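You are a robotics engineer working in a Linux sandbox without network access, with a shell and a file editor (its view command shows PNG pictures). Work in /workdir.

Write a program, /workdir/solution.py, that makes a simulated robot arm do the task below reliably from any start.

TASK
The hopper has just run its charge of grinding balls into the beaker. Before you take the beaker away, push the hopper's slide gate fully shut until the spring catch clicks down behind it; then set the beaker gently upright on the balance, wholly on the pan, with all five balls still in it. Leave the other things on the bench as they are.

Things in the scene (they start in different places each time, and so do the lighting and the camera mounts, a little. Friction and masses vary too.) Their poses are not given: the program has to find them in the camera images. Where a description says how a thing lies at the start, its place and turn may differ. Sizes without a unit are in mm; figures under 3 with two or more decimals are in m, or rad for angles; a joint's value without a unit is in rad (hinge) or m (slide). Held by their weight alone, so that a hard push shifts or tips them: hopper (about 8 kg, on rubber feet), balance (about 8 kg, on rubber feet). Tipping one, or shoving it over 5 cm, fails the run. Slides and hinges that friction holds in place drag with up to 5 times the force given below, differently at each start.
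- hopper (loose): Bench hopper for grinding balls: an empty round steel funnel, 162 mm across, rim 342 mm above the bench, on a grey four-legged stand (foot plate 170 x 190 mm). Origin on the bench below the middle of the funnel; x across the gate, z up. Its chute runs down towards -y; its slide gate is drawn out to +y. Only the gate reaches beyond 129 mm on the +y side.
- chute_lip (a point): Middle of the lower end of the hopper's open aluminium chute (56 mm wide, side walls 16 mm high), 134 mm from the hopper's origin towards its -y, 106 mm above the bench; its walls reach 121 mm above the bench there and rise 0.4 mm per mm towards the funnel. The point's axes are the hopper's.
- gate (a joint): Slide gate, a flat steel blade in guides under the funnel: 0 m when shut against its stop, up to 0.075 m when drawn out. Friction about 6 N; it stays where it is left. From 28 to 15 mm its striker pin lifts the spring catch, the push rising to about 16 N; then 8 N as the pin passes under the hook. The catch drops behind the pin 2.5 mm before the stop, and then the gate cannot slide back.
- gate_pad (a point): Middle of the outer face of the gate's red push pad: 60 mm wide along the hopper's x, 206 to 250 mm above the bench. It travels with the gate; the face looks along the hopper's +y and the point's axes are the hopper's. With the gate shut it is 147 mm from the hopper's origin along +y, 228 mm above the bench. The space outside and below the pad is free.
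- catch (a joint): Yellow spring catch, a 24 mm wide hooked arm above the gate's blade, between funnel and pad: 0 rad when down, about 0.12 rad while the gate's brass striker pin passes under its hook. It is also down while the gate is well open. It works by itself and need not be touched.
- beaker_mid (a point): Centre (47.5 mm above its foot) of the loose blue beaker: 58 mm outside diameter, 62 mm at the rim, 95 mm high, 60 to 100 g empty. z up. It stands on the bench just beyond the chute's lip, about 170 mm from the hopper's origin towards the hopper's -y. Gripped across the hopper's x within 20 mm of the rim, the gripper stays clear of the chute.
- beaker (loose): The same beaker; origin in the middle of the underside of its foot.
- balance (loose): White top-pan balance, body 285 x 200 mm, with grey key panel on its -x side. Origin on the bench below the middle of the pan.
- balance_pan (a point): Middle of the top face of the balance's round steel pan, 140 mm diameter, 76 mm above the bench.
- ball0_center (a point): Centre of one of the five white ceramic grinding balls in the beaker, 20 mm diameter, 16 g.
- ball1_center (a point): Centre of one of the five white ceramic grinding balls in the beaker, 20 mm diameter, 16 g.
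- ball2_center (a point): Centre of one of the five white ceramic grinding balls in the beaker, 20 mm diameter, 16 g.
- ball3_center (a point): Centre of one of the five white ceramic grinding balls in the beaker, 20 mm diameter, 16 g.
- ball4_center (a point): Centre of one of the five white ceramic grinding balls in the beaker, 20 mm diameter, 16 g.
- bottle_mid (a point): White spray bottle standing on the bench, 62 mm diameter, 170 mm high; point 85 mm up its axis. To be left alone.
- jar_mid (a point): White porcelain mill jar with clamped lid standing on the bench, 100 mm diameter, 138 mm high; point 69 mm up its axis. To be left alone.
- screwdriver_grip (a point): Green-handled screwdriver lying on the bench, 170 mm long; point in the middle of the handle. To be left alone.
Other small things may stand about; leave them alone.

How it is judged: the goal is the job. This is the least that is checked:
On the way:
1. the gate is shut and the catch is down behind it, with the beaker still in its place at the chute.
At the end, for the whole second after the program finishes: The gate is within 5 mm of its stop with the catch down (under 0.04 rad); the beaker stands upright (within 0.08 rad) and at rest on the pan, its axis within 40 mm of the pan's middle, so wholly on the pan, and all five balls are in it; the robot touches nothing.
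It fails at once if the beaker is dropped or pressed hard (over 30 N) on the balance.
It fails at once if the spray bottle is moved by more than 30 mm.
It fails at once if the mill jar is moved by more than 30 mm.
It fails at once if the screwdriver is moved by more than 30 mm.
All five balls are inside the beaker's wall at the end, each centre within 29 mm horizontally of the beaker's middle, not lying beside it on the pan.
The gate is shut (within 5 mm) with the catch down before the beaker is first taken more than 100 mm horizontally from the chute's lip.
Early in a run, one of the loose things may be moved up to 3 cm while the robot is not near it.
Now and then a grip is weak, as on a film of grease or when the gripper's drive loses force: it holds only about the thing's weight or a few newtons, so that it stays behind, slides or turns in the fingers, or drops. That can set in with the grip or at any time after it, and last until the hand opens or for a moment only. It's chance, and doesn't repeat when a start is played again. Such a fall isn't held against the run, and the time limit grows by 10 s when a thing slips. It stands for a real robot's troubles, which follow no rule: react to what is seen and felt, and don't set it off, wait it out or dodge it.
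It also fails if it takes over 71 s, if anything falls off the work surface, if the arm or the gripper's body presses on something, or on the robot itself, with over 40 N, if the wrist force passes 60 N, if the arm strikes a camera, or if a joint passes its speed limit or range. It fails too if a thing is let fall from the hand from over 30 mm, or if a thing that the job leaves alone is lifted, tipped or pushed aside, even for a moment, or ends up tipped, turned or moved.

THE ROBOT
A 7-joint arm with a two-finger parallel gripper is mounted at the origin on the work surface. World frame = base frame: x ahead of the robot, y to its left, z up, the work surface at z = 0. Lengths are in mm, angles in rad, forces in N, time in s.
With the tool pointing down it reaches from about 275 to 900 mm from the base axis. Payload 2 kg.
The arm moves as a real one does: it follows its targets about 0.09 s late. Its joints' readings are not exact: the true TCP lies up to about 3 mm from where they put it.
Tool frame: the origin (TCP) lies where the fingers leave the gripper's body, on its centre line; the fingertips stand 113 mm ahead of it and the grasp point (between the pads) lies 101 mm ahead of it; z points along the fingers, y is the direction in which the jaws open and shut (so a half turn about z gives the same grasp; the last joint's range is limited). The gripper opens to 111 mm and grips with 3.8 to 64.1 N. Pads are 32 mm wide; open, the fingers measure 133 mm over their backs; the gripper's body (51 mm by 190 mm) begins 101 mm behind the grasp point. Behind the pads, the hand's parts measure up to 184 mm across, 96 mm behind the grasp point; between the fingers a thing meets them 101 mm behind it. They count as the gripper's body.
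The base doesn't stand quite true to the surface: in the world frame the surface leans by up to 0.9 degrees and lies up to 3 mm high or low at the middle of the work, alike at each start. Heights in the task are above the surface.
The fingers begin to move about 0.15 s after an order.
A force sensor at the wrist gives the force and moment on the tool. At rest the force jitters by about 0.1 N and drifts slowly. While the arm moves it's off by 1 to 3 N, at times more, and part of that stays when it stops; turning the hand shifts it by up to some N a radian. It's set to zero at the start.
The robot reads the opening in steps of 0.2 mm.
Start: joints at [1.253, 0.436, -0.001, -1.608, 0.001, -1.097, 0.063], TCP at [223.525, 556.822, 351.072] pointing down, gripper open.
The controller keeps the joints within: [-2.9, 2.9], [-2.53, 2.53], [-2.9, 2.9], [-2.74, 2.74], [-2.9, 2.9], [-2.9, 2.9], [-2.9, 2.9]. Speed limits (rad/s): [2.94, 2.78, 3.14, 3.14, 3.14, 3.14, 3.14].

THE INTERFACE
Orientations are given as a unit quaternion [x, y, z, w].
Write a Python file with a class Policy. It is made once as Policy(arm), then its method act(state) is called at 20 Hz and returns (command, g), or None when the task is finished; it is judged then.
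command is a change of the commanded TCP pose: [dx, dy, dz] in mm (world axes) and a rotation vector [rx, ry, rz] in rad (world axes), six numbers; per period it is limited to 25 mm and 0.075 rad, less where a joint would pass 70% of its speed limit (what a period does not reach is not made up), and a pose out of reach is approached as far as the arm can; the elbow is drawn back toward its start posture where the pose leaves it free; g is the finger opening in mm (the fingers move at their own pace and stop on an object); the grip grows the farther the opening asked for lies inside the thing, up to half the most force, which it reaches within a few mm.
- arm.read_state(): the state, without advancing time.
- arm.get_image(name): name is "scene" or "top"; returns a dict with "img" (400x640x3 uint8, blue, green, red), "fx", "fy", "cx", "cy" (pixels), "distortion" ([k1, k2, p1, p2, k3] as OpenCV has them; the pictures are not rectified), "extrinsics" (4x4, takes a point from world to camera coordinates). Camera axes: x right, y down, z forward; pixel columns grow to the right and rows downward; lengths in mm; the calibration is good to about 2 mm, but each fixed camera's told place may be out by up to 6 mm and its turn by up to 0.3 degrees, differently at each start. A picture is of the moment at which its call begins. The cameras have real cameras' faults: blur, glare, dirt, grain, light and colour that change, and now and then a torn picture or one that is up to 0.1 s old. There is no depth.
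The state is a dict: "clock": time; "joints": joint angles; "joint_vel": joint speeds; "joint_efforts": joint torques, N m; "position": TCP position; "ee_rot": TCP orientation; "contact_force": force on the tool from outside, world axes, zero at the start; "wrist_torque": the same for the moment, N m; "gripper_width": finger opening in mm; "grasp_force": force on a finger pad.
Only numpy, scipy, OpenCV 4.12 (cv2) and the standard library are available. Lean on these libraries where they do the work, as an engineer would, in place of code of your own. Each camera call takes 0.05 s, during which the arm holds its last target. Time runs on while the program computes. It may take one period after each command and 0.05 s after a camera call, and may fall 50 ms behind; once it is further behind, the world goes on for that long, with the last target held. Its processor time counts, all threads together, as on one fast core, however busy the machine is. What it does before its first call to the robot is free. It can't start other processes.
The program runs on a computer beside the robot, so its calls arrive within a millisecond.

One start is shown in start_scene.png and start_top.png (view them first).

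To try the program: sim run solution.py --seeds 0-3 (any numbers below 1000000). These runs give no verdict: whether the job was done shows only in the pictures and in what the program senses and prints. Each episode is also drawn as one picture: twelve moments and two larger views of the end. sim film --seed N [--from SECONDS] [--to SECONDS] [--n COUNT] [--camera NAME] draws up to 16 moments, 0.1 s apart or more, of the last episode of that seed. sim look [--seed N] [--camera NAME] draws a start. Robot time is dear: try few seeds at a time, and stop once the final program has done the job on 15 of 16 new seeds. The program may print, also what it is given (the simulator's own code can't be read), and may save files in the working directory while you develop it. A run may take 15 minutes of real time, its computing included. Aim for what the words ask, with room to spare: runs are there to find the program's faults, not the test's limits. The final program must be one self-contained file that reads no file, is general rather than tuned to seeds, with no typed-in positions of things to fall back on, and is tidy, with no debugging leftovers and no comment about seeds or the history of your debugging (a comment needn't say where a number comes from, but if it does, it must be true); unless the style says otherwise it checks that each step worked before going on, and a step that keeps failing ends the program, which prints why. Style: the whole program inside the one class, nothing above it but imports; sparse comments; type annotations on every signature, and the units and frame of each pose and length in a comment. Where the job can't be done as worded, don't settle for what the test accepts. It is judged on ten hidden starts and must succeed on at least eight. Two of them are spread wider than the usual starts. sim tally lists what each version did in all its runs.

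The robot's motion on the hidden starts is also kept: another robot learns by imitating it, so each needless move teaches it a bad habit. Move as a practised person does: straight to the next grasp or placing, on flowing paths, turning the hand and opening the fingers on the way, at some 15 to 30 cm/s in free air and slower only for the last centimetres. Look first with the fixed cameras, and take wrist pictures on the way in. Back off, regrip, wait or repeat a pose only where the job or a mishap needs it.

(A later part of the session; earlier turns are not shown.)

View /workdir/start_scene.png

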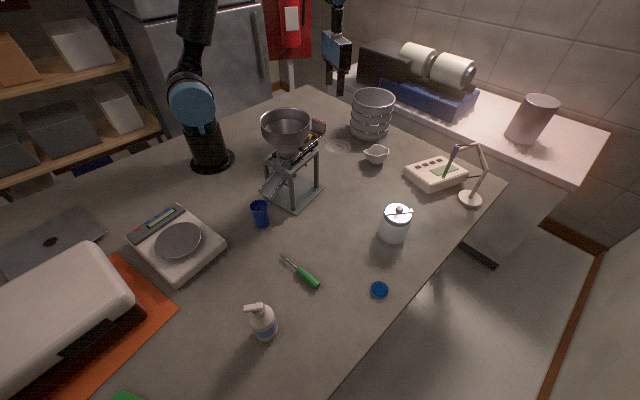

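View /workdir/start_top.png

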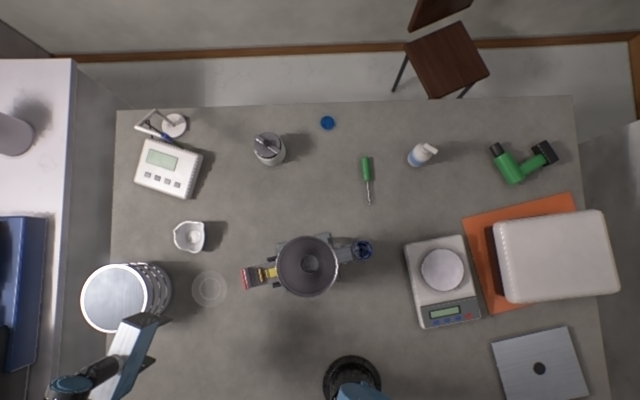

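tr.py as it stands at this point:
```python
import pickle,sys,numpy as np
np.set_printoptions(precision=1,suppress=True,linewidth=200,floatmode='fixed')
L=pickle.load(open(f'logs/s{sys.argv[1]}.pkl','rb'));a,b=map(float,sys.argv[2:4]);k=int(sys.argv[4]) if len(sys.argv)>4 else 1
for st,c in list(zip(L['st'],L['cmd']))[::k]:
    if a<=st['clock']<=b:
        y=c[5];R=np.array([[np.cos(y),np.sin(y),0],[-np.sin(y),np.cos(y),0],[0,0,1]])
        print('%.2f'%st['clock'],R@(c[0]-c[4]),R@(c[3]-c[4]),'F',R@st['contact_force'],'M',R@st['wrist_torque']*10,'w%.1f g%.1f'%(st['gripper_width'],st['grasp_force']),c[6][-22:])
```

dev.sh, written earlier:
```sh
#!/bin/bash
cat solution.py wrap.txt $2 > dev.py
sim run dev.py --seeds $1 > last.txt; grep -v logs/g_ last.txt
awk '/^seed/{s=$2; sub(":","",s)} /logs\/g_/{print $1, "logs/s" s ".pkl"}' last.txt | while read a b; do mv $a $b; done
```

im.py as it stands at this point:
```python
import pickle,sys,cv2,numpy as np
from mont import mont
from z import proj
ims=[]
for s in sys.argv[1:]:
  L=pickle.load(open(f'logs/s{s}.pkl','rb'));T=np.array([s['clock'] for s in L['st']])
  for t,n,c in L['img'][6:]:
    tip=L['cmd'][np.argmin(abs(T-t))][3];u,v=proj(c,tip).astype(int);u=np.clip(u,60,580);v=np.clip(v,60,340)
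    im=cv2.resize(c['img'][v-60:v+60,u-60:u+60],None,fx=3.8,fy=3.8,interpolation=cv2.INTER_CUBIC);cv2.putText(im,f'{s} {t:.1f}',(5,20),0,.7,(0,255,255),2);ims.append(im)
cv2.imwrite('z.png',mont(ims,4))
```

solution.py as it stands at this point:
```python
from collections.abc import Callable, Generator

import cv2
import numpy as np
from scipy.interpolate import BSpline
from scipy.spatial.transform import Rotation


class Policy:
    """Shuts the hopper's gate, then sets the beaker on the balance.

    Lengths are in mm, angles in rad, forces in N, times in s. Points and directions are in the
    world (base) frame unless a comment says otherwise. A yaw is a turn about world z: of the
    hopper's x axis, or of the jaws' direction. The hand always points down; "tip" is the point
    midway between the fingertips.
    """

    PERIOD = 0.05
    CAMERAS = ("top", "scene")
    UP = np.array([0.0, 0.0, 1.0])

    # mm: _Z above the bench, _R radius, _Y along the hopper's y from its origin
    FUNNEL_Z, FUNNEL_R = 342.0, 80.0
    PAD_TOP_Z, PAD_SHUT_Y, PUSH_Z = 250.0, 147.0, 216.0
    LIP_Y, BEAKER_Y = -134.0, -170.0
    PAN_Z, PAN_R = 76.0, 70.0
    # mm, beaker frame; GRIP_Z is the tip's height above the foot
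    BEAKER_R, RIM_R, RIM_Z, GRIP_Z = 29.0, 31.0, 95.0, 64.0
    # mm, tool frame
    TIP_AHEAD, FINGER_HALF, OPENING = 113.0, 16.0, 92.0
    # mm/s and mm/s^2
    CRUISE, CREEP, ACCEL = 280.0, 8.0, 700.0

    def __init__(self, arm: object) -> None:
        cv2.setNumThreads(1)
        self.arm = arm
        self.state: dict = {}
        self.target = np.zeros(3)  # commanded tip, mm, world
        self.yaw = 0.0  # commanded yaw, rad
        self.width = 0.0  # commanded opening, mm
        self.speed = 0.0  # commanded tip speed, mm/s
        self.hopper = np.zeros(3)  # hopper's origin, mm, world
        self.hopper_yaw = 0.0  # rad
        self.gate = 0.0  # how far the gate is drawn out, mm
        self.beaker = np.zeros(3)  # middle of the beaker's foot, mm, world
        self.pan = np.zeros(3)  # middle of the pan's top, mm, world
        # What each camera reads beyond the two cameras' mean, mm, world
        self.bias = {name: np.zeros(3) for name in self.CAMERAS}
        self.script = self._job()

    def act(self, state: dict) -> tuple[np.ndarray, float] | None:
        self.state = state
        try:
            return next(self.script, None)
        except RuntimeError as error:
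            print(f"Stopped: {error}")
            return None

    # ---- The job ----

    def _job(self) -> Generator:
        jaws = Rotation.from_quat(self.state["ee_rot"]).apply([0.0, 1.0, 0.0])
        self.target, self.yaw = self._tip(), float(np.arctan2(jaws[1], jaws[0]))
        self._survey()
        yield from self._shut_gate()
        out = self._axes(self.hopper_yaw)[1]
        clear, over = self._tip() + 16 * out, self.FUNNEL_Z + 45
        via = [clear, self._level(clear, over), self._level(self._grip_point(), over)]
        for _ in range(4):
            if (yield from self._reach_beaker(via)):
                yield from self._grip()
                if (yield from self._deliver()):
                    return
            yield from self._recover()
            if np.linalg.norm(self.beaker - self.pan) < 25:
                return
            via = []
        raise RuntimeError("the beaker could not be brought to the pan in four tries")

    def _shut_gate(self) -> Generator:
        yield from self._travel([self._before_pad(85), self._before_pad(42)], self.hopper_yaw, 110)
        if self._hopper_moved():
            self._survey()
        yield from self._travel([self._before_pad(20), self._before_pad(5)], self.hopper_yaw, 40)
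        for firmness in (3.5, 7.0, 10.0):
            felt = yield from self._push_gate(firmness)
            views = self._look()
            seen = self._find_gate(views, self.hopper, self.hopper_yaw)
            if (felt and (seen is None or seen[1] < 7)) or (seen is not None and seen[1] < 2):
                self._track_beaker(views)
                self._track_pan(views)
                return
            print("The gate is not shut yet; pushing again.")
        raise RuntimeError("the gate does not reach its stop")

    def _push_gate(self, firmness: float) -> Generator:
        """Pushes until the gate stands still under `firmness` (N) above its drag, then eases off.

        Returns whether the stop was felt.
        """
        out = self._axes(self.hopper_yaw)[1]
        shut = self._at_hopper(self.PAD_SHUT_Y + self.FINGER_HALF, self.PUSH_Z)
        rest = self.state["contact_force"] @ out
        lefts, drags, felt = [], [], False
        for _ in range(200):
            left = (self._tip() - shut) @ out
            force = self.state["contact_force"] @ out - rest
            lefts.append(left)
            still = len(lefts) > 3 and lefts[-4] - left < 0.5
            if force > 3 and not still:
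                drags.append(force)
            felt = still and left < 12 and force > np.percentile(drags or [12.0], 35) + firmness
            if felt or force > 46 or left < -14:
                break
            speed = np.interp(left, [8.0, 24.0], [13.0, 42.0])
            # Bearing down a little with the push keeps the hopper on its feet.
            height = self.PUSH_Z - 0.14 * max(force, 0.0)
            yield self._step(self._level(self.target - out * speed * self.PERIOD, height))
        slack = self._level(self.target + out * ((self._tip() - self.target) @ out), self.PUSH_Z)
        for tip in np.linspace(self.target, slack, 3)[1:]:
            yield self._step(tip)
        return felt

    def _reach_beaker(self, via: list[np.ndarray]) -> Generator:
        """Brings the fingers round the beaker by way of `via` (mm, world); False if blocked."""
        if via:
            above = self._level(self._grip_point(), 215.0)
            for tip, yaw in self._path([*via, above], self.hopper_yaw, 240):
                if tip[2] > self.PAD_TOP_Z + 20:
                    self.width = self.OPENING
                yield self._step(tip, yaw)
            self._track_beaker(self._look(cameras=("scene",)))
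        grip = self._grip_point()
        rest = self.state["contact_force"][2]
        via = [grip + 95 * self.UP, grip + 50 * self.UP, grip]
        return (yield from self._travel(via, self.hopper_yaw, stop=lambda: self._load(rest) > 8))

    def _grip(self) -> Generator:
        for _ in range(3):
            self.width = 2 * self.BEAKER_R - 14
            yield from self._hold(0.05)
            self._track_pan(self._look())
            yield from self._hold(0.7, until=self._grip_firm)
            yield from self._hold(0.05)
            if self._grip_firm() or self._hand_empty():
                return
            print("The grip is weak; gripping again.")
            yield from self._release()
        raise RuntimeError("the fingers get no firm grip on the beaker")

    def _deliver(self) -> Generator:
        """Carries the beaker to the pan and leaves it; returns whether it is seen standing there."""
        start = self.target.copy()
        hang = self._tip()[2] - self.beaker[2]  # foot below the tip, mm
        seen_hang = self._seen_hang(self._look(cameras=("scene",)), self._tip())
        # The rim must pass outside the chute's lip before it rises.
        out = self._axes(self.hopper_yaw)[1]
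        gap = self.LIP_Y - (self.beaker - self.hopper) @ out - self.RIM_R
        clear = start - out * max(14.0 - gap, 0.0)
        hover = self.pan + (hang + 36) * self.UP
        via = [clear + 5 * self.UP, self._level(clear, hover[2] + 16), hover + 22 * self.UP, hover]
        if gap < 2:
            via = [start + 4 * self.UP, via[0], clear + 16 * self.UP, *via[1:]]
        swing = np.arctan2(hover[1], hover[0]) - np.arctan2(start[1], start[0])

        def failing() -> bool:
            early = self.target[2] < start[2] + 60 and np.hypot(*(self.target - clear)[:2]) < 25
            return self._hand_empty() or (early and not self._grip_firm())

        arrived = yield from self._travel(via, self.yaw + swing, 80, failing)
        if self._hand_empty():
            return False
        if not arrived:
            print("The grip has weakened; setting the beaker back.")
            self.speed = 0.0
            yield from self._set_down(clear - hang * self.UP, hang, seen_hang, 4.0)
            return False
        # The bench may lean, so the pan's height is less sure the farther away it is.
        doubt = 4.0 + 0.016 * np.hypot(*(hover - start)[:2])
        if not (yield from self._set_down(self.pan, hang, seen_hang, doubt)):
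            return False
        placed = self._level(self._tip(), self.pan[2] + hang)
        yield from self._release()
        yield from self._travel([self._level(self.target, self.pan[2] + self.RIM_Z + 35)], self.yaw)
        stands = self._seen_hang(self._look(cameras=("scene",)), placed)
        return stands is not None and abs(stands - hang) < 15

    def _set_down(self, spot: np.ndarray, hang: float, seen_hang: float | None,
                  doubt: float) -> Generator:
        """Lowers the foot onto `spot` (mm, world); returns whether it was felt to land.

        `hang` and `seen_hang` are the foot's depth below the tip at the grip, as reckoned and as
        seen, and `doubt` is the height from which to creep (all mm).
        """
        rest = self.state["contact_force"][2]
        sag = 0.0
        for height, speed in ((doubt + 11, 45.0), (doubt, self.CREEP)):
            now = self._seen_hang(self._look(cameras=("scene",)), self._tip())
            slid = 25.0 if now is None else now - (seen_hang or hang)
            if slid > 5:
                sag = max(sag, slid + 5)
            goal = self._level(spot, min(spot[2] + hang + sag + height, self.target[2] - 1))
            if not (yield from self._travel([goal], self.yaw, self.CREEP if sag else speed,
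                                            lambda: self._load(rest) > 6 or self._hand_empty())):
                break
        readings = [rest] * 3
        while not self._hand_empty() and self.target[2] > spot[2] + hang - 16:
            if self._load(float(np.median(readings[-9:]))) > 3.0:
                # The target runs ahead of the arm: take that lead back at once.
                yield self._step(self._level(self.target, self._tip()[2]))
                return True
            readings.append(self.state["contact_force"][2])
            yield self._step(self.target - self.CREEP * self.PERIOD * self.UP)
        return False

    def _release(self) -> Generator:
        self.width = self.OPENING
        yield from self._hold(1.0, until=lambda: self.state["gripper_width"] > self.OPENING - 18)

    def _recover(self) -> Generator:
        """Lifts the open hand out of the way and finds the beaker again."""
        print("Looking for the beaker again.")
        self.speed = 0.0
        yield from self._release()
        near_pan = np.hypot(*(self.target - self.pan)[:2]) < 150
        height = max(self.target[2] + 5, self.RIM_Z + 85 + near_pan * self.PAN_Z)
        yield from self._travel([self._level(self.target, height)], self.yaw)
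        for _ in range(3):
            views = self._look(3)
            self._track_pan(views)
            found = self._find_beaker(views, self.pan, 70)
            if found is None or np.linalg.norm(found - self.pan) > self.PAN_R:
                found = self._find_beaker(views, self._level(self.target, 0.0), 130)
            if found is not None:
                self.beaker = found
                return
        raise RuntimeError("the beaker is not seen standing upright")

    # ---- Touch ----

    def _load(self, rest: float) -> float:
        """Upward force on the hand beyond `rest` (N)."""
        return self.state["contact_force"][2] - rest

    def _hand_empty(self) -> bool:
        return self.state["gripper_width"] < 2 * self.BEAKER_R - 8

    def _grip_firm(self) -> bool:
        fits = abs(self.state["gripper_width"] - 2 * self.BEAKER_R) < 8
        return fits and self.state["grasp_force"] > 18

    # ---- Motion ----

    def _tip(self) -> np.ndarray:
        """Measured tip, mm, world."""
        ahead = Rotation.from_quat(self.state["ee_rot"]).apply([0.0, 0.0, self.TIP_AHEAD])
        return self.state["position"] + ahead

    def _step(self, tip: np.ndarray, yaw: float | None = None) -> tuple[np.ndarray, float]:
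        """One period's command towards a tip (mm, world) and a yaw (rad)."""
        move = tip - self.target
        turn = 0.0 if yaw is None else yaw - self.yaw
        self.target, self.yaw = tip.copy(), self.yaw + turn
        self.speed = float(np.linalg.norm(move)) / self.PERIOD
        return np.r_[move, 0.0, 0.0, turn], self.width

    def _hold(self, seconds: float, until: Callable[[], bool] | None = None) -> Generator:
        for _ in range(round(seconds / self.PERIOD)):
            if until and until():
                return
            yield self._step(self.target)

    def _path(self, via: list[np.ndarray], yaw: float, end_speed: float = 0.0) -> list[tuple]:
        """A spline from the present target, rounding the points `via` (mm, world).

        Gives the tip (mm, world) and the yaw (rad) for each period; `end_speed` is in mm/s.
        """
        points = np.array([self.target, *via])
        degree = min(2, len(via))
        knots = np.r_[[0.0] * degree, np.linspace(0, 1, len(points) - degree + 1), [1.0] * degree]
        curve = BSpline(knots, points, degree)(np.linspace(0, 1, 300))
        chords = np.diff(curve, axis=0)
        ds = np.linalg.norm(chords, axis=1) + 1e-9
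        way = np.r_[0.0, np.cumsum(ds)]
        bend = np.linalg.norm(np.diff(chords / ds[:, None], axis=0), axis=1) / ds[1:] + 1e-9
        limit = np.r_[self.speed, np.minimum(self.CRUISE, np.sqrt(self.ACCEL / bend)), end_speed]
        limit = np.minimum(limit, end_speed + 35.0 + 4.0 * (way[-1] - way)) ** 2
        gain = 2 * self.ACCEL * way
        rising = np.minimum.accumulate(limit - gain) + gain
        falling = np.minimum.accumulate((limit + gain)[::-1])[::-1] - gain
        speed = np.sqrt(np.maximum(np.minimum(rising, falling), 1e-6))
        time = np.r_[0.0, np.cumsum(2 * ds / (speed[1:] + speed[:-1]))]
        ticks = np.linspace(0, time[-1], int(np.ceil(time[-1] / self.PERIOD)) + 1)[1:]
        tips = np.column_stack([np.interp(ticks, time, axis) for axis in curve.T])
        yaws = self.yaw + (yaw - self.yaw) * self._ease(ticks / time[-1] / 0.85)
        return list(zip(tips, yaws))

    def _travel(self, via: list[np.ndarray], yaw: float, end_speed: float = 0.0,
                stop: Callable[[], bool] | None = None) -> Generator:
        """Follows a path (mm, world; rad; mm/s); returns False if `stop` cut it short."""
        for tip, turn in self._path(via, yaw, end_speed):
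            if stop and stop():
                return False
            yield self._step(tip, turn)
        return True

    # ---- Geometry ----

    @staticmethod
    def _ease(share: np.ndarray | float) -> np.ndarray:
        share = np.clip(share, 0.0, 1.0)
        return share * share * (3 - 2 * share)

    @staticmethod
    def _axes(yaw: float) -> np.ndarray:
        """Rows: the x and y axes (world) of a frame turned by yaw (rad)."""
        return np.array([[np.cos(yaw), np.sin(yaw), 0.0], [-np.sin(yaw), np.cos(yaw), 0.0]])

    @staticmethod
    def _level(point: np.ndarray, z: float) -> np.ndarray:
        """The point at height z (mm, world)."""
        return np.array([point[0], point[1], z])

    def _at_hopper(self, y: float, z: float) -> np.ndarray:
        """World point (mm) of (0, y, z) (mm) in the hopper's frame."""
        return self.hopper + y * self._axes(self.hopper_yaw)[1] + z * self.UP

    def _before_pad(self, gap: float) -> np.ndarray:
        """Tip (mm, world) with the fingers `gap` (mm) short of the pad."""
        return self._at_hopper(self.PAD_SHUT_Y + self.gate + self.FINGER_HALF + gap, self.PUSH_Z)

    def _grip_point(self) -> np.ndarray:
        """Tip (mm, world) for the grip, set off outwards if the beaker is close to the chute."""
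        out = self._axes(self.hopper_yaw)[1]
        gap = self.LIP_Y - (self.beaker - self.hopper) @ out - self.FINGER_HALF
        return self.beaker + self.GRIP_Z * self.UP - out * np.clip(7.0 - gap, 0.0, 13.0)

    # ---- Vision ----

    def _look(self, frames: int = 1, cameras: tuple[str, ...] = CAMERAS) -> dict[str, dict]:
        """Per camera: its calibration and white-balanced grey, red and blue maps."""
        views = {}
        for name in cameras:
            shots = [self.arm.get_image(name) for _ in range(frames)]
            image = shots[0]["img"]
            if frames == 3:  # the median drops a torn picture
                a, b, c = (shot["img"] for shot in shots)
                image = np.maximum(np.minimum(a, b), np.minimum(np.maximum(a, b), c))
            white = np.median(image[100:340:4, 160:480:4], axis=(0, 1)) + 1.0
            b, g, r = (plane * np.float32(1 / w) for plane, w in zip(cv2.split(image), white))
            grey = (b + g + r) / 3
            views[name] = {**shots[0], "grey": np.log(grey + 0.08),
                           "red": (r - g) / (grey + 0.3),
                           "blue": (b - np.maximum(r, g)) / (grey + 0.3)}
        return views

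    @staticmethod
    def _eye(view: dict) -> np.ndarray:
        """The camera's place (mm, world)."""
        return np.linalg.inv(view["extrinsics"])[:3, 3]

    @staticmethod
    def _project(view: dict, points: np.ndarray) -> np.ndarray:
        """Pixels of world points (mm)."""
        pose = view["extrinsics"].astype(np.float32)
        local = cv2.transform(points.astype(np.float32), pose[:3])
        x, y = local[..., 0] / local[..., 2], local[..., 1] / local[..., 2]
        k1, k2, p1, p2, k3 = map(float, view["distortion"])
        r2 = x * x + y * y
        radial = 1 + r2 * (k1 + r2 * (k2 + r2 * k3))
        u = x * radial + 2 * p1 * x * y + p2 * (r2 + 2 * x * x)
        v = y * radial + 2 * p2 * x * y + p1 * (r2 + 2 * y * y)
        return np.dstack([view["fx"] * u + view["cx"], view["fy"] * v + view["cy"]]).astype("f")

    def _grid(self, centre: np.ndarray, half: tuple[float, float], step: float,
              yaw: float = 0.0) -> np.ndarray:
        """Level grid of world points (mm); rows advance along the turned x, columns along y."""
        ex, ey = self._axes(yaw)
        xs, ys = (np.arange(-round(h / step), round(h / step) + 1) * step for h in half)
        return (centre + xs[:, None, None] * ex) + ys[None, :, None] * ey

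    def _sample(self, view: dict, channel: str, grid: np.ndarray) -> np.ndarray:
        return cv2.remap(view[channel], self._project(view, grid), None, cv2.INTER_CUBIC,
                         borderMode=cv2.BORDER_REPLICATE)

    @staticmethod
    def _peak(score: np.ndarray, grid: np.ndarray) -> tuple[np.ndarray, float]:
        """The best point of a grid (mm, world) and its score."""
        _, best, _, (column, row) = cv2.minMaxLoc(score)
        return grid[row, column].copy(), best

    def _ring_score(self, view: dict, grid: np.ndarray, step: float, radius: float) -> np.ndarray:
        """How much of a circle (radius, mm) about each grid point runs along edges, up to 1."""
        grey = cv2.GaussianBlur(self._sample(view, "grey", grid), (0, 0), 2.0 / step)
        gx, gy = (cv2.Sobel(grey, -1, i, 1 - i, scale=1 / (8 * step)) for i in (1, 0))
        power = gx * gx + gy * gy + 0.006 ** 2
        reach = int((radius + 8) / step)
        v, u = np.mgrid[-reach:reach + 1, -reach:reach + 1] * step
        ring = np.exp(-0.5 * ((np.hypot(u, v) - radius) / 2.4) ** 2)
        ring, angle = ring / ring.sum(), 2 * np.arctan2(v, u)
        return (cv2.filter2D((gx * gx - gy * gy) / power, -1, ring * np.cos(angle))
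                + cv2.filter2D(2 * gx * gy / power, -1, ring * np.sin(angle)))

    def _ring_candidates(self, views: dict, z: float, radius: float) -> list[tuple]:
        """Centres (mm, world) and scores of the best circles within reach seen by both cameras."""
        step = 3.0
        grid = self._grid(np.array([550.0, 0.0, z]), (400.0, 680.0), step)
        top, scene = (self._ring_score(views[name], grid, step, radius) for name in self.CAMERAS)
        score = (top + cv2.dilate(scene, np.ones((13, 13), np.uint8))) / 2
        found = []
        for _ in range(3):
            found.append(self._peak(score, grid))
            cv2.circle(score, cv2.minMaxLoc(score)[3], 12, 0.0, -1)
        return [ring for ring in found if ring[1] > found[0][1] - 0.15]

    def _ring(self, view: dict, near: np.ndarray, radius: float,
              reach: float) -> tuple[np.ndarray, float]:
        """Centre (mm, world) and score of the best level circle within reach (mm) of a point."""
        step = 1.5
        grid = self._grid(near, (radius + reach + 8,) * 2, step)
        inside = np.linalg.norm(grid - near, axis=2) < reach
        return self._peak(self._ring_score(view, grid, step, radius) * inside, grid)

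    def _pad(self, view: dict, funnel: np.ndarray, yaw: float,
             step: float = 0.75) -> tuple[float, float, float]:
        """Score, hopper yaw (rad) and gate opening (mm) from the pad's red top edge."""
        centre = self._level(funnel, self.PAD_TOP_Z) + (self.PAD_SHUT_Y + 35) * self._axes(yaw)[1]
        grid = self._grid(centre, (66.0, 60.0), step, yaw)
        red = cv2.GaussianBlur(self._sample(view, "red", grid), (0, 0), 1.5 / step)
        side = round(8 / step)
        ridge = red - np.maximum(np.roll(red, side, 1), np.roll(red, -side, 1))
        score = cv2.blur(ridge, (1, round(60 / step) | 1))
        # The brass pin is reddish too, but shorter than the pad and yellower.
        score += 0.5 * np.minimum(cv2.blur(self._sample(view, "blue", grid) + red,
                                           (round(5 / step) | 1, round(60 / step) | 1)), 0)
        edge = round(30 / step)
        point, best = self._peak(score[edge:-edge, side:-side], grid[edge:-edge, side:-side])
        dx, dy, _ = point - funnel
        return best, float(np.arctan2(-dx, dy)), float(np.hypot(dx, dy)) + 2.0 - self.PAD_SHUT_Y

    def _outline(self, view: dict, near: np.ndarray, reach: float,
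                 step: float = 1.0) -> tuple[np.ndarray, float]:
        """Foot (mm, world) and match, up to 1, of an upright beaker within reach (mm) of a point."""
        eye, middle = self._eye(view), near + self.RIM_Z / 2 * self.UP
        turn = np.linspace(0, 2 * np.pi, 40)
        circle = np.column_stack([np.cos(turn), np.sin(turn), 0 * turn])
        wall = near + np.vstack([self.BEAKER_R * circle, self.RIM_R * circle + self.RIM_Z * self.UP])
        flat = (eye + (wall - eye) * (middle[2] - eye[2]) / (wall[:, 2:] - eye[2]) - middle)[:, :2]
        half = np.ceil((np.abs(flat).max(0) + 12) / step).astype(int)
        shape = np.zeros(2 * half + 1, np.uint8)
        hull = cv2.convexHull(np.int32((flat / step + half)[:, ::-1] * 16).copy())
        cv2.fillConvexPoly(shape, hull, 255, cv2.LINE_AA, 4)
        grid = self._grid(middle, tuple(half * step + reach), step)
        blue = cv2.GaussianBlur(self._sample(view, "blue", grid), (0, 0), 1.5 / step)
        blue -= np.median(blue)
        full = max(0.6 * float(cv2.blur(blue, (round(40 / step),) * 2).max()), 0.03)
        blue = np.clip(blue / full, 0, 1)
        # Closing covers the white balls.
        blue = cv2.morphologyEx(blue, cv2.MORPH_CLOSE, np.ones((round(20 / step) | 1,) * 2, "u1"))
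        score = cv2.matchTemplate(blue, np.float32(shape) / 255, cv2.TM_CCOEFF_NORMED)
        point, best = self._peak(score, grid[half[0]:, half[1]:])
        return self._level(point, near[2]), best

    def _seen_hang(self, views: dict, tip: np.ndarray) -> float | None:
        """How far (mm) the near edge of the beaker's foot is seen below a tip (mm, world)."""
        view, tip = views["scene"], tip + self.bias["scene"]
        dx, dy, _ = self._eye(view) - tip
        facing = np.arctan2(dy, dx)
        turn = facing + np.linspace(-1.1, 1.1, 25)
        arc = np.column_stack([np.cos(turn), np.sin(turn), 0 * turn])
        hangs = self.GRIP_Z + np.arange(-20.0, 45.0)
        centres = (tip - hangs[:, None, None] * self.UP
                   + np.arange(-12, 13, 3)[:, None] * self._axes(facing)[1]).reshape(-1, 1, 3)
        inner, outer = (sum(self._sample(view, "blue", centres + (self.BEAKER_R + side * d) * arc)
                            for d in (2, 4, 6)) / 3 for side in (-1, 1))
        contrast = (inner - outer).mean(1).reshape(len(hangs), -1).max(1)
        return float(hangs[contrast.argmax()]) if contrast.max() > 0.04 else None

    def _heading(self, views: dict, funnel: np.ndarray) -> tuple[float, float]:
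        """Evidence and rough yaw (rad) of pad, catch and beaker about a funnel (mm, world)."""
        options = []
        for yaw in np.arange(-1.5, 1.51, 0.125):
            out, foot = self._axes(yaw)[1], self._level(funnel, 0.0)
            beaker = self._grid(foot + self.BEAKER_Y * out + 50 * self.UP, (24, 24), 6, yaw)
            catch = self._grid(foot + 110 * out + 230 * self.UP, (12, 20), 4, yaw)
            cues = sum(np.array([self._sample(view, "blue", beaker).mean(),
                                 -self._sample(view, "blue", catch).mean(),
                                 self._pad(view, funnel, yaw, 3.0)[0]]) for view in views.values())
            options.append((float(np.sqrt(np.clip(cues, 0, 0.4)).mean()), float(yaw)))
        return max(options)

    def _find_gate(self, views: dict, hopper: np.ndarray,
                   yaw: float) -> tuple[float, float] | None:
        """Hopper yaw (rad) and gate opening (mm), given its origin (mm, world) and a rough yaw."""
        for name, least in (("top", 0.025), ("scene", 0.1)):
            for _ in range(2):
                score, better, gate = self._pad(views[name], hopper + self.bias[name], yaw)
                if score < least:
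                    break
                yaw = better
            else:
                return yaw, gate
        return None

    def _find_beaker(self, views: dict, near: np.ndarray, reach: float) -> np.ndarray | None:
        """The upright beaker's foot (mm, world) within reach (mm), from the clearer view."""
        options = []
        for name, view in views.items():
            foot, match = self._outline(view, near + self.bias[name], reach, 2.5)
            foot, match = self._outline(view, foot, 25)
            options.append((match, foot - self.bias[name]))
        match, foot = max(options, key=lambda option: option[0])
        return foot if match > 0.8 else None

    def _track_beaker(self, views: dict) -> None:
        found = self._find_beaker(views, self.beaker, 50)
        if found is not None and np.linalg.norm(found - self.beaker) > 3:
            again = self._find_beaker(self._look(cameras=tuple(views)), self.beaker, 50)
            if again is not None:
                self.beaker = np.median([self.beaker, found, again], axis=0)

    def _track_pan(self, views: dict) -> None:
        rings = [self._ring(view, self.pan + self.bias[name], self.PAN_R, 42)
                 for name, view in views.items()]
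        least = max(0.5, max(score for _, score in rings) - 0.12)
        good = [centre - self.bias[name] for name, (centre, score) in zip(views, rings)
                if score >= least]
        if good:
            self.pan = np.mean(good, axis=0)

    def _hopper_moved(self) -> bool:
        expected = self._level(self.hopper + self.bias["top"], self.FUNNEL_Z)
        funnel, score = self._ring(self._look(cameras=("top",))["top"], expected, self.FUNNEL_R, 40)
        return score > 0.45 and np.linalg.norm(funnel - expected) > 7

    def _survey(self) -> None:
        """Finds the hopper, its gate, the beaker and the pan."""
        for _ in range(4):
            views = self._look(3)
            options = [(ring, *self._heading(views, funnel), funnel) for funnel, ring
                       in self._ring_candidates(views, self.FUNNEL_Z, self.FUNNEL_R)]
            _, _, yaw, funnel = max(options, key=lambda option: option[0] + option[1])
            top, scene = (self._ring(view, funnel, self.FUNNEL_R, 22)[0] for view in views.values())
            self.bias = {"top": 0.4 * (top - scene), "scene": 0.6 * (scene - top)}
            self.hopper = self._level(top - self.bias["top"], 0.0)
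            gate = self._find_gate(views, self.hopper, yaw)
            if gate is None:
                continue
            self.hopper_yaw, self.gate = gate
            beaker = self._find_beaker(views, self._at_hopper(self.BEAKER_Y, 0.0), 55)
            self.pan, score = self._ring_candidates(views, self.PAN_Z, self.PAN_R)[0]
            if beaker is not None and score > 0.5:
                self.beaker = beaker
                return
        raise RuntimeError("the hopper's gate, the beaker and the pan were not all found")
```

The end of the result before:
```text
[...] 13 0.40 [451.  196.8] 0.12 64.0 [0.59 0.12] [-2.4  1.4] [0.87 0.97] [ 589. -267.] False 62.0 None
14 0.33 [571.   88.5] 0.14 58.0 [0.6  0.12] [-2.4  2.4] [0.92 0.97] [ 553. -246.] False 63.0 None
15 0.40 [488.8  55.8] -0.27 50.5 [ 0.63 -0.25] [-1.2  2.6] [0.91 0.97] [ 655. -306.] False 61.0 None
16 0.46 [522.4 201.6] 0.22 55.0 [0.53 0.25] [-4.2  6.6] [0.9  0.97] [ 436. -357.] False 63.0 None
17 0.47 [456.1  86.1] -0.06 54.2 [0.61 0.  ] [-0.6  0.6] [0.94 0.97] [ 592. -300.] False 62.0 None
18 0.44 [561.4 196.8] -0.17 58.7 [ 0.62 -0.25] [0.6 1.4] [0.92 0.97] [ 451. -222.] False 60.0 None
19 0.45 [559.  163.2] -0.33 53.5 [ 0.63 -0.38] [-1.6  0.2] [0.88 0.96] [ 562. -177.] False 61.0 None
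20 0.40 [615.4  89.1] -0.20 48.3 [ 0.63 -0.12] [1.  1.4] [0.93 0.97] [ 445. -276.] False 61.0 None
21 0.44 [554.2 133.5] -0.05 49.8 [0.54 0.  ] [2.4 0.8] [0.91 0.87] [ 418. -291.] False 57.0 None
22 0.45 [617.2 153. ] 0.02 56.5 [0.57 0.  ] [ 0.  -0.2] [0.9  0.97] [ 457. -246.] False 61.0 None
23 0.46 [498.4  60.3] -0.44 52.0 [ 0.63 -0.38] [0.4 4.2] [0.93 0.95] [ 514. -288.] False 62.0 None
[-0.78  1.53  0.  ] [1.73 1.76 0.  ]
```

```bash
cd /workdir; cat > edit2.py <<'E'
s=open('solution.py').read()
def rep(a,b):
    global s
    assert s.count(a)==1,a
    s=s.replace(a,b)
rep('''        # What each camera reads beyond the two cameras' mean, mm, world
        self.bias = {name: np.zeros(3) for name in self.CAMERAS}
''','''        # What each camera reads beyond the pair's mean, at the funnel and at the bench; mm, world
        self.high_bias: dict[str, np.ndarray] = {}
        self.bias: dict[str, np.ndarray] = {}
''')
rep("hopper + self.bias[name], yaw","hopper + self.high_bias[name], yaw")
rep('self.hopper + self.bias["top"]','self.hopper + self.high_bias["top"]')
rep('''            self.bias = {"top": 0.4 * (top - scene), "scene": 0.6 * (scene - top)}
            self.hopper = self._level(top - self.bias["top"], 0.0)
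''','''            self.bias = self.high_bias = self._biases(top, scene)
            self.hopper = self._level(top - self.high_bias["top"], 0.0)
''')
rep('''            if beaker is not None and score > 0.5:
                self.beaker = beaker
                return
''','''            if beaker is None or score < 0.5:
                continue
            (top, scene), matches = zip(*(self._outline(view, beaker, 25) for view in views.values()))
            if min(matches) > 0.8:
                self.bias = self._biases(top, scene)
                beaker = top - self.bias["top"]
            self.beaker = beaker
            return
''')
rep('''    def _heading(''','''    @staticmethod
    def _biases(top: np.ndarray, scene: np.ndarray) -> dict[str, np.ndarray]:
        """Each camera's offset from the weighted mean of their readings of a point (mm, world)."""
        return {"top": 0.4 * (top - scene), "scene": 0.6 * (scene - top)}

    def _heading(''')
open('solution.py','w').write(s)
E
python3 edit2.py
cat >> wrap.txt <<'E'
    def _seen_hang(s,v,t):
        r=super()._seen_hang(v,t); print('%.1f hang'%s.state['clock'],r,end='; '); return r
    def _find_gate(s,*a):
        r=super()._find_gate(*a); print('%.1f gate'%s.state['clock'],r and np.round(r,2),end='; '); return r
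    def _track_pan(s,v):
        p=s.pan; super()._track_pan(v); print('pan',(s.pan-p)[:2].round(),end='; ')
    def _track_beaker(s,v):
        p=s.beaker; super()._track_beaker(v); print('bk',(s.beaker-p)[:2].round(),end='; ')
    def _push_gate(s,f):
        r=yield from super()._push_gate(f); print('felt',r,end='; '); return r
E
sed -i "s/; print(f)$/; print(); print(f)/" wrap.txt
cat > sm.py <<'E'
import pickle,sys,numpy as np
for s in range(int(sys.argv[1]),int(sys.argv[2])+1):
    try: L=pickle.load(open(f'logs/s{s}.pkl','rb'))
    except FileNotFoundError: print(s,'no log');continue
    F=np.array([k['contact_force'] for k in L['st']]);N=[c[6] for c in L['cmd']];tip=np.array([c[3] for c in L['cmd']])
    w=np.array([k['gripper_width'] for k in L['st']]);g=np.array([k['grasp_force'] for k in L['st']]);J=np.array([k['joints'] for k in L['st']])
    m=lambda k:np.array([k in n for n in N]);y=L['cmd'][-1][5];out=np.array([-np.sin(y),np.cos(y),0]);n=np.linalg.norm(F,axis=1)
    p=m('_push');car=m('_deliver')&(np.array([c[2] for c in L['cmd']])<50)
    mx=lambda a:a.max() if len(a) else np.nan
    print(s,'push med %.1f max %.1f Fz %.1f stop %.1f'%(np.median(F[p]@out),(F[p]@out).max(),F[p][(F[p]@out).argmax(),2],((tip[p]-L['cmd'][-1][4])@out).min()),'| reach %.1f grip %.1f down %.1f'%(mx(n[m('_reach')][5:]),mx(n[m('_grip')]),mx(F[m('_deliver'),2][8:])),'| w %.1f-%.1f gmin %.1f'%(-mx(-w[car]),mx(w[car]),-mx(-g[car])),'j7 %.2f'%abs(J[:,6]).max(),'T %.1f'%L['st'][-1]['clock'])
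E
./dev.sh 2-5; python3 sm.py 2 5; python3 tr.py 2 1.8 6 2;  python3 tr.py 2 7.5 30 2
```

```text
seed 2: ran (14.2 s, 0.25 s of it while the program computed)
  peaks (forces smoothed over 0.04 s; joint_speed as a share of its limit): {'wrist_N': 24.75, 'joint_speed': 0.4}
  printed:
    0.0 gate [ 0.19 52.  ]; felt True; 4.3 gate [ 0.19 -1.25]; bk [0. 0.]; pan [14.  8.]; bk [0. 0.]; pan [ 2. -2.]; 8.1 hang 62.0; 10.3 hang 61.0; 10.6 hang 65.0; 12.8 hang 60.0; 
seed 3: ran (13.77 s, 0.22 s of it while the program computed)
  peaks (forces smoothed over 0.04 s; joint_speed as a share of its limit): {'wrist_N': 25.04, 'joint_speed': 0.28}
  printed:
    0.0 gate [ 0.07 46.76]; felt True; 4.6 gate [ 0.04 -2.  ]; bk [0. 0.]; pan [20. -8.]; bk [0. 0.]; pan [1. 0.]; 8.4 hang 61.0; 10.0 hang 64.0; 10.3 hang 65.0; 12.4 hang 61.0; 
seed 4: ran (14.14 s, 0.29 s of it while the program computed)
  peaks (forces smoothed over 0.04 s; joint_speed as a share of its limit): {'wrist_N': 23.64, 'joint_speed': 0.47}
  printed:
    0.0 gate [ 0.28 46.75]; felt True; 4.1 gate [0.25 0.25]; bk [0. 0.]; pan [ 16. -13.]; bk [0. 0.]; pan [ 1. -4.]; 7.9 hang 60.0; 10.4 hang 55.0; 10.6 hang 52.0; 12.8 hang 50.0; 
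seed 5: ran (14.31 s, 0.26 s of it while the program computed)
  peaks (forces smoothed over 0.04 s; joint_speed as a share of its limit): {'wrist_N': 23.41, 'joint_speed': 0.22}
  printed:
    0.0 gate [-0.37 58.  ]; felt True; 5.1 gate [-0.39 -0.5 ]; bk [0. 0.]; pan [-24.  15.]; bk [0. 0.]; pan [-2. -2.]; 8.9 hang 61.0; 10.5 hang 58.0; 10.7 hang 61.0; 13.0 hang 59.0; 
seed 2 drawn, picture: /workdir/pics/film_30_2.png
seed 3 drawn, picture: /workdir/pics/film_30_3.png
seed 4 drawn, picture: /workdir/pics/film_30_4.png
seed 5 drawn, picture: /workdir/pics/film_30_5.png
4 run
2 push med 12.7 max 17.5 Fz 13.2 stop 164.8 | reach 2.4 grip 2.7 down 4.8 | w 58.8-58.8 gmin 32.1 j7 1.66 T 12.8
3 push med 12.6 max 18.9 Fz 14.0 stop 168.1 | reach 2.8 grip 2.9 down 8.3 | w 59.2-59.2 gmin 32.0 j7 1.86 T 12.4
4 push med 10.7 max 16.1 Fz 16.0 stop 163.9 | reach 2.8 grip 3.7 down 6.6 | w 59.2-59.6 gmin 24.1 j7 1.73 T 12.8
5 push med 12.4 max 18.3 Fz 15.5 stop 166.5 | reach 2.6 grip 2.0 down 10.4 | w 59.0-59.0 gmin 32.1 j7 1.20 T 13.0
1.80 [ -0.0 243.8 216.0] [  1.5 255.5 215.6] F [ 0.5 -0.4 -0.2] M [-0.9 -0.5  0.1] w0.4 g0.0 _shut_gate/_travel
1.90 [  0.0 231.1 216.0] [ -0.5 249.6 215.8] F [-0.4  1.2  1.0] M [1.0 0.1 0.1] w0.4 g0.0 _shut_gate/_travel
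2.00 [  0.0 222.5 216.0] [ -1.6 236.7 216.4] F [-1.1  1.0 -0.4] M [-0.2  0.3 -0.0] w0.4 g0.0 _shut_gate/_travel
2.10 [  0.0 217.9 216.0] [ -0.4 224.9 217.6] F [ 0.4 -0.5 -0.3] M [-0.8 -0.1 -0.0] w0.4 g0.0 /_push_gate/_push_gate
2.20 [  0.0 213.7 215.9] [  0.6 218.8 217.7] F [ 0.1  0.3 -0.1] M [-0.4 -0.1  0.2] w0.4 g0.0 /_push_gate/_push_gate
2.30 [  0.0 209.5 215.0] [  0.7 217.4 217.0] F [-1.0  6.5  5.9] M [12.0  2.4 -0.0] w0.4 g3.1 /_push_gate/_push_gate
2.40 [  0.0 205.3 214.1] [  0.8 217.3 216.9] F [-2.8 13.0 12.1] M [24.0  5.1 -0.2] w0.4 g6.2 /_push_gate/_push_gate
2.50 [  0.0 201.1 214.2] [  0.9 214.6 216.8] F [-2.5 12.7 13.1] M [23.9  5.2 -0.3] w0.4 g6.3 /_push_gate/_push_gate
2.60 [  0.0 196.9 214.2] [  0.9 210.2 216.6] F [-2.3 12.7 13.5] M [23.8  5.3 -0.2] w0.4 g6.3 /_push_gate/_push_gate
2.70 [  0.0 192.7 214.2] [  0.9 205.9 216.7] F [-2.8 12.5 13.1] M [23.8  5.4 -0.3] w0.4 g6.2 /_push_gate/_push_gate
2.80 [  0.0 188.5 214.2] [  0.9 201.7 216.7] F [-2.9 12.6 12.7] M [23.7  5.5 -0.3] w0.4 g6.2 /_push_gate/_push_gate
2.90 [  0.0 184.3 214.1] [  0.9 197.4 216.7] F [-3.1 13.2 13.3] M [23.8  5.8 -0.3] w0.4 g6.2 /_push_gate/_push_gate
3.00 [  0.0 180.1 214.2] [  1.0 193.2 216.6] F [-2.5 12.3 13.2] M [23.7  5.7 -0.4] w0.4 g6.2 /_push_gate/_push_gate
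3.10 [  0.0 175.9 213.7] [  1.0 190.3 216.7] F [-2.9 16.0 12.6] M [30.8  6.5 -0.3] w0.4 g7.9 /_push_gate/_push_gate
3.20 [  0.0 171.7 213.6] [  1.0 186.8 216.7] F [-4.0 16.5 16.7] M [32.0  8.0 -0.4] w0.4 g8.3 /_push_gate/_push_gate
3.30 [  0.0 168.1 213.5] [  1.1 183.1 216.7] F [-4.0 17.2 17.0] M [34.2  8.7 -0.4] w0.4 g8.9 /_push_gate/_push_gate
3.40 [  0.0 165.1 213.9] [  1.0 179.0 216.7] F [-2.9 14.7 15.0] M [28.1  6.6 -0.3] w0.4 g7.3 /_push_gate/_push_gate
3.50 [  0.0 163.0 213.9] [  1.1 174.3 216.4] F [-3.3 14.1 14.5] M [27.1  6.9 -0.3] w0.4 g7.2 /_push_gate/_push_gate
3.60 [  0.0 161.5 214.2] [  1.1 171.3 216.4] F [-2.5 12.0 12.9] M [22.6  5.4 -0.2] w0.4 g6.0 /_push_gate/_push_gate
3.70 [  0.0 160.2 214.9] [  1.0 168.3 216.2] F [-0.3  7.1  7.6] M [13.8  0.8 -0.0] w0.4 g3.6 /_push_gate/_push_gate
3.80 [  0.0 158.9 214.2] [  1.0 167.1 216.2] F [-1.0 12.5  6.0] M [24.2  2.4 -0.0] w0.4 g6.1 /_push_gate/_push_gate
3.90 [  0.0 157.6 214.2] [  1.1 166.5 216.1] F [-1.9 12.6 11.2] M [23.5  4.0 -0.2] w0.4 g6.1 /_push_gate/_push_gate
4.00 [  0.0 156.3 214.1] [  1.1 165.4 216.1] F [-1.6 12.7 10.8] M [23.6  4.0 -0.1] w0.4 g6.1 /_push_gate/_push_gate
4.10 [  0.0 155.0 213.8] [  1.1 164.9 216.2] F [-2.2 14.9 10.8] M [29.3  5.0 -0.3] w0.4 g7.5 /_push_gate/_push_gate
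4.20 [  0.0 159.6 214.8] [  1.1 164.8 216.2] F [-3.0 17.5 13.2] M [34.0  6.3 -0.2] w0.4 g8.7 /_push_gate/_push_gate
4.30 [  0.2 167.9 217.0] [  1.0 164.9 216.4] F [ 1.5  7.9 -2.4] M [16.3 -2.2  0.4] w0.4 g4.0 _reach_beaker
4.50 [  0.6 173.6 225.3] [ -0.3 166.2 216.8] F [-0.3  0.4 -0.1] M [-0.4  0.2  0.0] w0.4 g0.0 _reach_beaker
4.60 [  0.8 177.6 241.9] [  0.5 169.8 221.9] F [ 0.4 -0.2 -0.5] M [-0.2 -0.1 -0.0] w0.4 g0.0 _reach_beaker
4.70 [  1.0 180.0 265.8] [  0.7 175.5 234.8] F [-0.0 -0.1 -0.2] M [ 0.3 -0.0  0.0] w0.4 g0.0 _reach_beaker
4.80 [  1.0 180.9 293.4] [  0.7 179.1 256.5] F [ 0.8  1.0 -1.5] M [ 0.3 -0.1 -0.1] w0.4 g0.0 _reach_beaker
4.90 [  1.0 179.4 316.7] [  1.0 180.9 284.5] F [-0.0 -0.1  0.1] M [ 0.1 -0.0  0.0] w0.4 g0.0 _reach_beaker
5.00 [  1.0 172.0 335.8] [  1.5 181.4 311.0] F [-0.8  0.4 -1.6] M [0.6 0.0 0.0] w18.4 g0.0 _reach_beaker
5.10 [  1.1 158.0 352.2] [  1.3 176.5 331.3] F [ 0.9 -0.2 -0.9] M [ 0.6 -0.1 -0.0] w46.0 g0.0 _reach_beaker
5.20 [  1.1 136.2 366.1] [  1.0 165.3 347.5] F [ 0.3  1.0 -1.1] M [1.0 0.1 0.0] w74.9 g0.0 _reach_beaker
5.30 [  1.1 110.2 375.6] [  0.9 145.8 361.8] F [-0.6  1.2 -1.4] M [0.5 0.5 0.0] w89.8 g0.0 _reach_beaker
5.40 [  1.2  83.0 381.5] [  2.1 119.8 374.0] F [-0.1  2.2  0.5] M [ 0.2 -0.1  0.1] w91.7 g0.0 _reach_beaker
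5.50 [  1.2  55.4 385.0] [  2.4  91.9 381.6] F [-1.6  0.5  0.2] M [-0.0 -0.1  0.1] w91.9 g0.0 _reach_beaker
5.60 [  1.3  27.7 386.6] [  2.3  64.0 385.7] F [-0.1  1.8  1.0] M [ 0.0 -0.0  0.0] w91.9 g0.0 _reach_beaker
5.70 [  1.3  -0.1 387.0] [  2.2  36.1 387.7] F [0.8 0.3 0.0] M [-0.0 -0.1 -0.1] w91.9 g0.0 _reach_beaker
5.80 [  1.4 -27.8 385.3] [  1.8   8.1 388.2] F [ 0.7  0.2 -0.2] M [-0.0  0.1  0.0] w91.9 g0.0 _reach_beaker
5.90 [  1.4 -55.2 380.8] [  2.0 -19.6 387.3] F [ 0.6 -1.5  0.6] M [-0.0  0.0  0.0] w91.9 g0.0 _reach_beaker
6.00 [  1.5 -81.8 372.6] [  2.1 -47.2 383.8] F [-0.4 -0.4  0.2] M [-0.1 -0.1  0.0] w91.9 g0.0 _reach_beaker
7.55 [   1.6 -170.4   66.8] [   2.2 -170.8   75.1] F [ 0.5 -0.1  0.0] M [-0.1 -0.1  0.1] w91.9 g0.0 _reach_beaker/_travel
7.65 [   1.6 -170.4   64.0] [   2.4 -170.4   69.4] F [-0.0 -0.2  0.0] M [ 0.1 -0.0  0.1] w91.9 g0.0 _reach_beaker/_travel
7.75 [   1.6 -170.4   64.0] [   2.3 -170.2   65.6] F [ 0.1  0.1 -0.7] M [-0.1  0.0 -0.1] w91.9 g0.0 _grip/_hold
7.95 [   1.6 -170.4   64.0] [   2.2 -170.0   64.6] F [0.0 0.1 0.2] M [-0.1 -0.0  0.1] w74.1 g0.0 _grip/_hold
8.05 [   1.6 -170.4   64.0] [   2.1 -169.9   64.5] F [-0.5  0.2  2.7] M [-0.1  1.5  0.1] w59.0 g32.1 _grip/_hold
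8.20 [   1.6 -172.7   66.5] [   2.1 -170.1   64.4] F [-1.7  0.7  6.8] M [1.4 3.7 0.1] w58.8 g32.1 _deliver/_travel
8.30 [   1.6 -175.7   76.1] [   1.6 -170.9   65.0] F [ 0.5  0.5 -2.2] M [-0.0 -0.7  0.1] w58.8 g32.1 _deliver/_travel
8.40 [   1.6 -177.8   92.9] [  -0.4 -173.1   70.9] F [ 0.4  0.4 -3.2] M [0.3 0.5 0.2] w58.8 g32.1 _deliver/_travel
8.50 [   1.6 -178.9  115.7] [   0.1 -176.6   86.1] F [ 0.4 -1.4 -3.1] M [-0.5 -0.1  0.1] w58.8 g32.1 _deliver/_travel
8.60 [   1.6 -179.2  134.5] [   0.7 -179.2  108.2] F [ 0.9 -0.4 -3.2] M [-0.5  0.1  0.1] w58.8 g32.1 _deliver/_travel
8.70 [   1.6 -184.0  149.3] [   2.2 -179.7  130.9] F [ 0.9 -0.0 -1.1] M [ 0.1 -0.1  0.1] w58.8 g32.1 _deliver/_travel
8.80 [   1.6 -196.0  162.6] [   2.7 -181.8  147.7] F [ 0.3  0.7 -0.5] M [ 0.9 -0.2 -0.1] w58.8 g32.1 _deliver/_travel
8.90 [   1.5 -217.0  174.5] [   2.4 -190.1  160.9] F [ 0.2  1.9 -1.0] M [ 1.4  0.2 -0.0] w58.8 g32.1 _deliver/_travel
9.00 [   1.4 -243.2  182.9] [   2.4 -207.5  172.8] F [-1.7  1.9 -1.2] M [1.4 0.0 0.1] w58.8 g32.1 _deliver/_travel
9.10 [   1.3 -270.2  188.3] [   2.6 -233.3  182.7] F [-0.5 -0.3 -1.4] M [ 0.2 -0.2  0.1] w58.8 g32.1 _deliver/_travel
9.20 [   1.2 -297.5  191.8] [   2.4 -261.6  189.8] F [ 1.6  0.5 -3.3] M [-0.0 -0.0  0.0] w58.8 g32.1 _deliver/_travel
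9.30 [   1.1 -325.0  193.9] [   2.1 -289.5  194.0] F [ 0.9 -0.6 -1.4] M [-0.2  0.1 -0.0] w58.8 g32.1 _deliver/_travel
9.40 [   1.0 -352.5  195.1] [   1.8 -317.0  196.2] F [ 0.4  0.7 -0.5] M [0.0 0.1 0.1] w58.8 g32.1 _deliver/_travel
9.50 [   0.9 -380.0  195.6] [   1.6 -344.5  197.4] F [-0.4 -1.2 -2.5] M [ 0.0 -0.1 -0.1] w58.8 g32.1 _deliver/_travel
9.60 [   0.8 -407.6  195.8] [   1.4 -372.0  198.0] F [ 0.4 -2.0 -2.4] M [0.0 0.1 0.0] w58.8 g32.1 _deliver/_travel
9.70 [   0.7 -435.1  195.6] [   0.9 -400.1  198.3] F [ 1.3 -1.8 -1.1] M [ 0.1 -0.0 -0.1] w58.8 g32.1 _deliver/_travel
9.80 [   0.6 -462.6  194.9] [   0.3 -428.3  198.4] F [ 0.1 -1.3 -2.0] M [-0.3  0.1 -0.0] w58.8 g32.1 _deliver/_travel
9.90 [   0.5 -490.1  193.4] [   0.4 -455.5  197.8] F [-0.1 -0.7 -1.3] M [-0.1 -0.1  0.0] w58.8 g32.1 _deliver/_travel
10.00 [   0.4 -516.3  190.9] [   0.5 -482.7  196.6] F [-0.9  0.6 -0.0] M [-0.0  0.1  0.0] w58.8 g32.1 _deliver/_travel
10.10 [   0.3 -535.9  187.1] [   0.3 -509.8  194.4] F [ 0.6 -1.5 -1.6] M [-0.7 -0.1 -0.1] w58.8 g32.1 _deliver/_travel
10.20 [   0.3 -548.1  182.1] [  -0.4 -532.6  190.5] F [-0.9 -2.1 -1.5] M [-1.4 -0.0  0.1] w58.8 g32.1 _deliver/_travel
10.30 [   0.3 -551.9  176.4] [  -1.1 -547.4  185.2] F [ 0.7 -2.3 -2.0] M [-2.0 -0.3 -0.1] w58.8 g32.1 _deliver/_travel
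10.45 [   0.3 -551.9  168.3] [  -0.5 -552.3  176.8] F [-0.1 -0.4 -1.9] M [-0.5  0.1 -0.0] w58.8 g32.1 iver/_set_down/_travel
10.55 [   0.3 -551.9  161.5] [   1.3 -551.4  172.8] F [ 0.3 -0.1 -1.2] M [-0.4 -0.0  0.0] w58.8 g32.1 iver/_set_down/_travel
10.70 [   0.3 -551.9  155.8] [   1.7 -549.1  162.3] F [ 0.5  1.2 -2.0] M [0.6 0.1 0.1] w58.8 g32.1 iver/_set_down/_travel
10.80 [   0.3 -551.9  151.4] [   1.5 -550.4  158.0] F [-0.1 -0.4 -1.2] M [-0.5 -0.2 -0.2] w58.8 g32.1 iver/_set_down/_travel
10.90 [   0.3 -551.9  150.1] [   1.0 -551.0  153.1] F [-0.0 -0.3 -1.2] M [-0.1 -0.2 -0.1] w58.8 g32.1 _deliver/_set_down
11.00 [   0.3 -551.9  149.3] [   0.4 -551.0  150.1] F [-0.0 -0.1 -2.0] M [0.1 0.1 0.0] w58.8 g32.1 _deliver/_set_down
11.10 [   0.3 -551.9  148.5] [   0.4 -551.5  149.2] F [-0.2 -0.1 -1.4] M [-0.2 -0.1  0.0] w58.8 g32.1 _deliver/_set_down
11.20 [   0.3 -551.9  147.7] [   0.5 -551.5  148.3] F [ 0.1 -0.0 -1.3] M [-0.1 -0.1  0.1] w58.8 g32.1 _deliver/_set_down
11.30 [   0.3 -551.9  146.9] [   0.4 -551.4  147.4] F [-0.1  0.0 -1.4] M [-0.1 -0.1  0.0] w58.8 g32.1 _deliver/_set_down
11.40 [   0.3 -551.9  146.1] [   0.5 -551.5  146.9] F [ 0.0 -0.2 -1.4] M [-0.1 -0.1 -0.0] w58.8 g32.1 _deliver/_set_down
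11.50 [   0.3 -551.9  145.3] [   0.6 -551.5  146.4] F [-0.1 -0.2 -1.5] M [ 0.0 -0.1 -0.0] w58.8 g32.1 _deliver/_set_down
11.60 [   0.3 -551.9  144.5] [   0.6 -551.5  145.8] F [-0.1 -0.1 -1.6] M [ 0.0 -0.0 -0.0] w58.8 g32.1 _deliver/_set_down
11.70 [   0.3 -551.9  143.7] [   0.6 -551.5  145.0] F [ 0.0 -0.0 -1.6] M [-0.0 -0.1  0.0] w58.8 g32.1 _deliver/_set_down
11.80 [   0.3 -551.9  144.4] [   0.5 -551.6  144.4] F [-1.1  0.7  4.8] M [1.7 1.6 0.0] w58.8 g32.1 _deliver/_set_down
11.90 [   0.3 -551.9  144.4] [   0.5 -551.7  144.5] F [-0.2  0.0 -0.3] M [ 0.5  0.2 -0.1] w58.8 g32.1 deliver/_release/_hold
12.00 [   0.3 -551.9  144.4] [   0.7 -551.5  144.7] F [ 0.1 -0.2 -1.3] M [-0.0 -0.0 -0.1] w58.8 g32.1 deliver/_release/_hold
12.10 [   0.3 -551.9  145.2] [   0.7 -551.6  144.8] F [ 0.1 -0.1  0.1] M [ 0.0 -0.1  0.1] w76.8 g0.0 _deliver/_travel
12.20 [   0.3 -551.9  151.4] [   0.8 -551.8  145.1] F [ 0.4 -0.5 -0.1] M [-0.1 -0.3 -0.1] w90.0 g0.0 _deliver/_travel
12.30 [   0.3 -551.9  163.7] [  -0.3 -550.9  148.2] F [ 0.0 -0.3 -0.9] M [0.1 0.1 0.0] w91.7 g0.0 _deliver/_travel
12.40 [   0.3 -551.9  179.3] [  -0.5 -550.7  158.7] F [-0.0  0.7 -0.4] M [0.1 0.1 0.1] w91.9 g0.0 _deliver/_travel
12.50 [   0.3 -551.9  190.4] [   0.4 -551.5  175.5] F [ 0.1 -1.5  0.2] M [-0.0 -0.1 -0.0] w91.9 g0.0 _deliver/_travel
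12.60 [   0.3 -551.9  198.1] [   1.4 -552.2  190.5] F [-0.5 -0.6  0.6] M [-0.1 -0.1  0.0] w91.9 g0.0 _deliver/_travel
12.70 [   0.3 -551.9  203.3] [   1.2 -552.1  198.9] F [ 0.1 -0.6  1.0] M [-0.0  0.1  0.0] w91.9 g0.0 _deliver/_travel
12.80 [   0.3 -551.9  206.0] [   0.7 -551.6  203.1] F [0.2 0.4 0.3] M [0.0 0.1 0.0] w91.9 g0.0 _deliver/_travel
```

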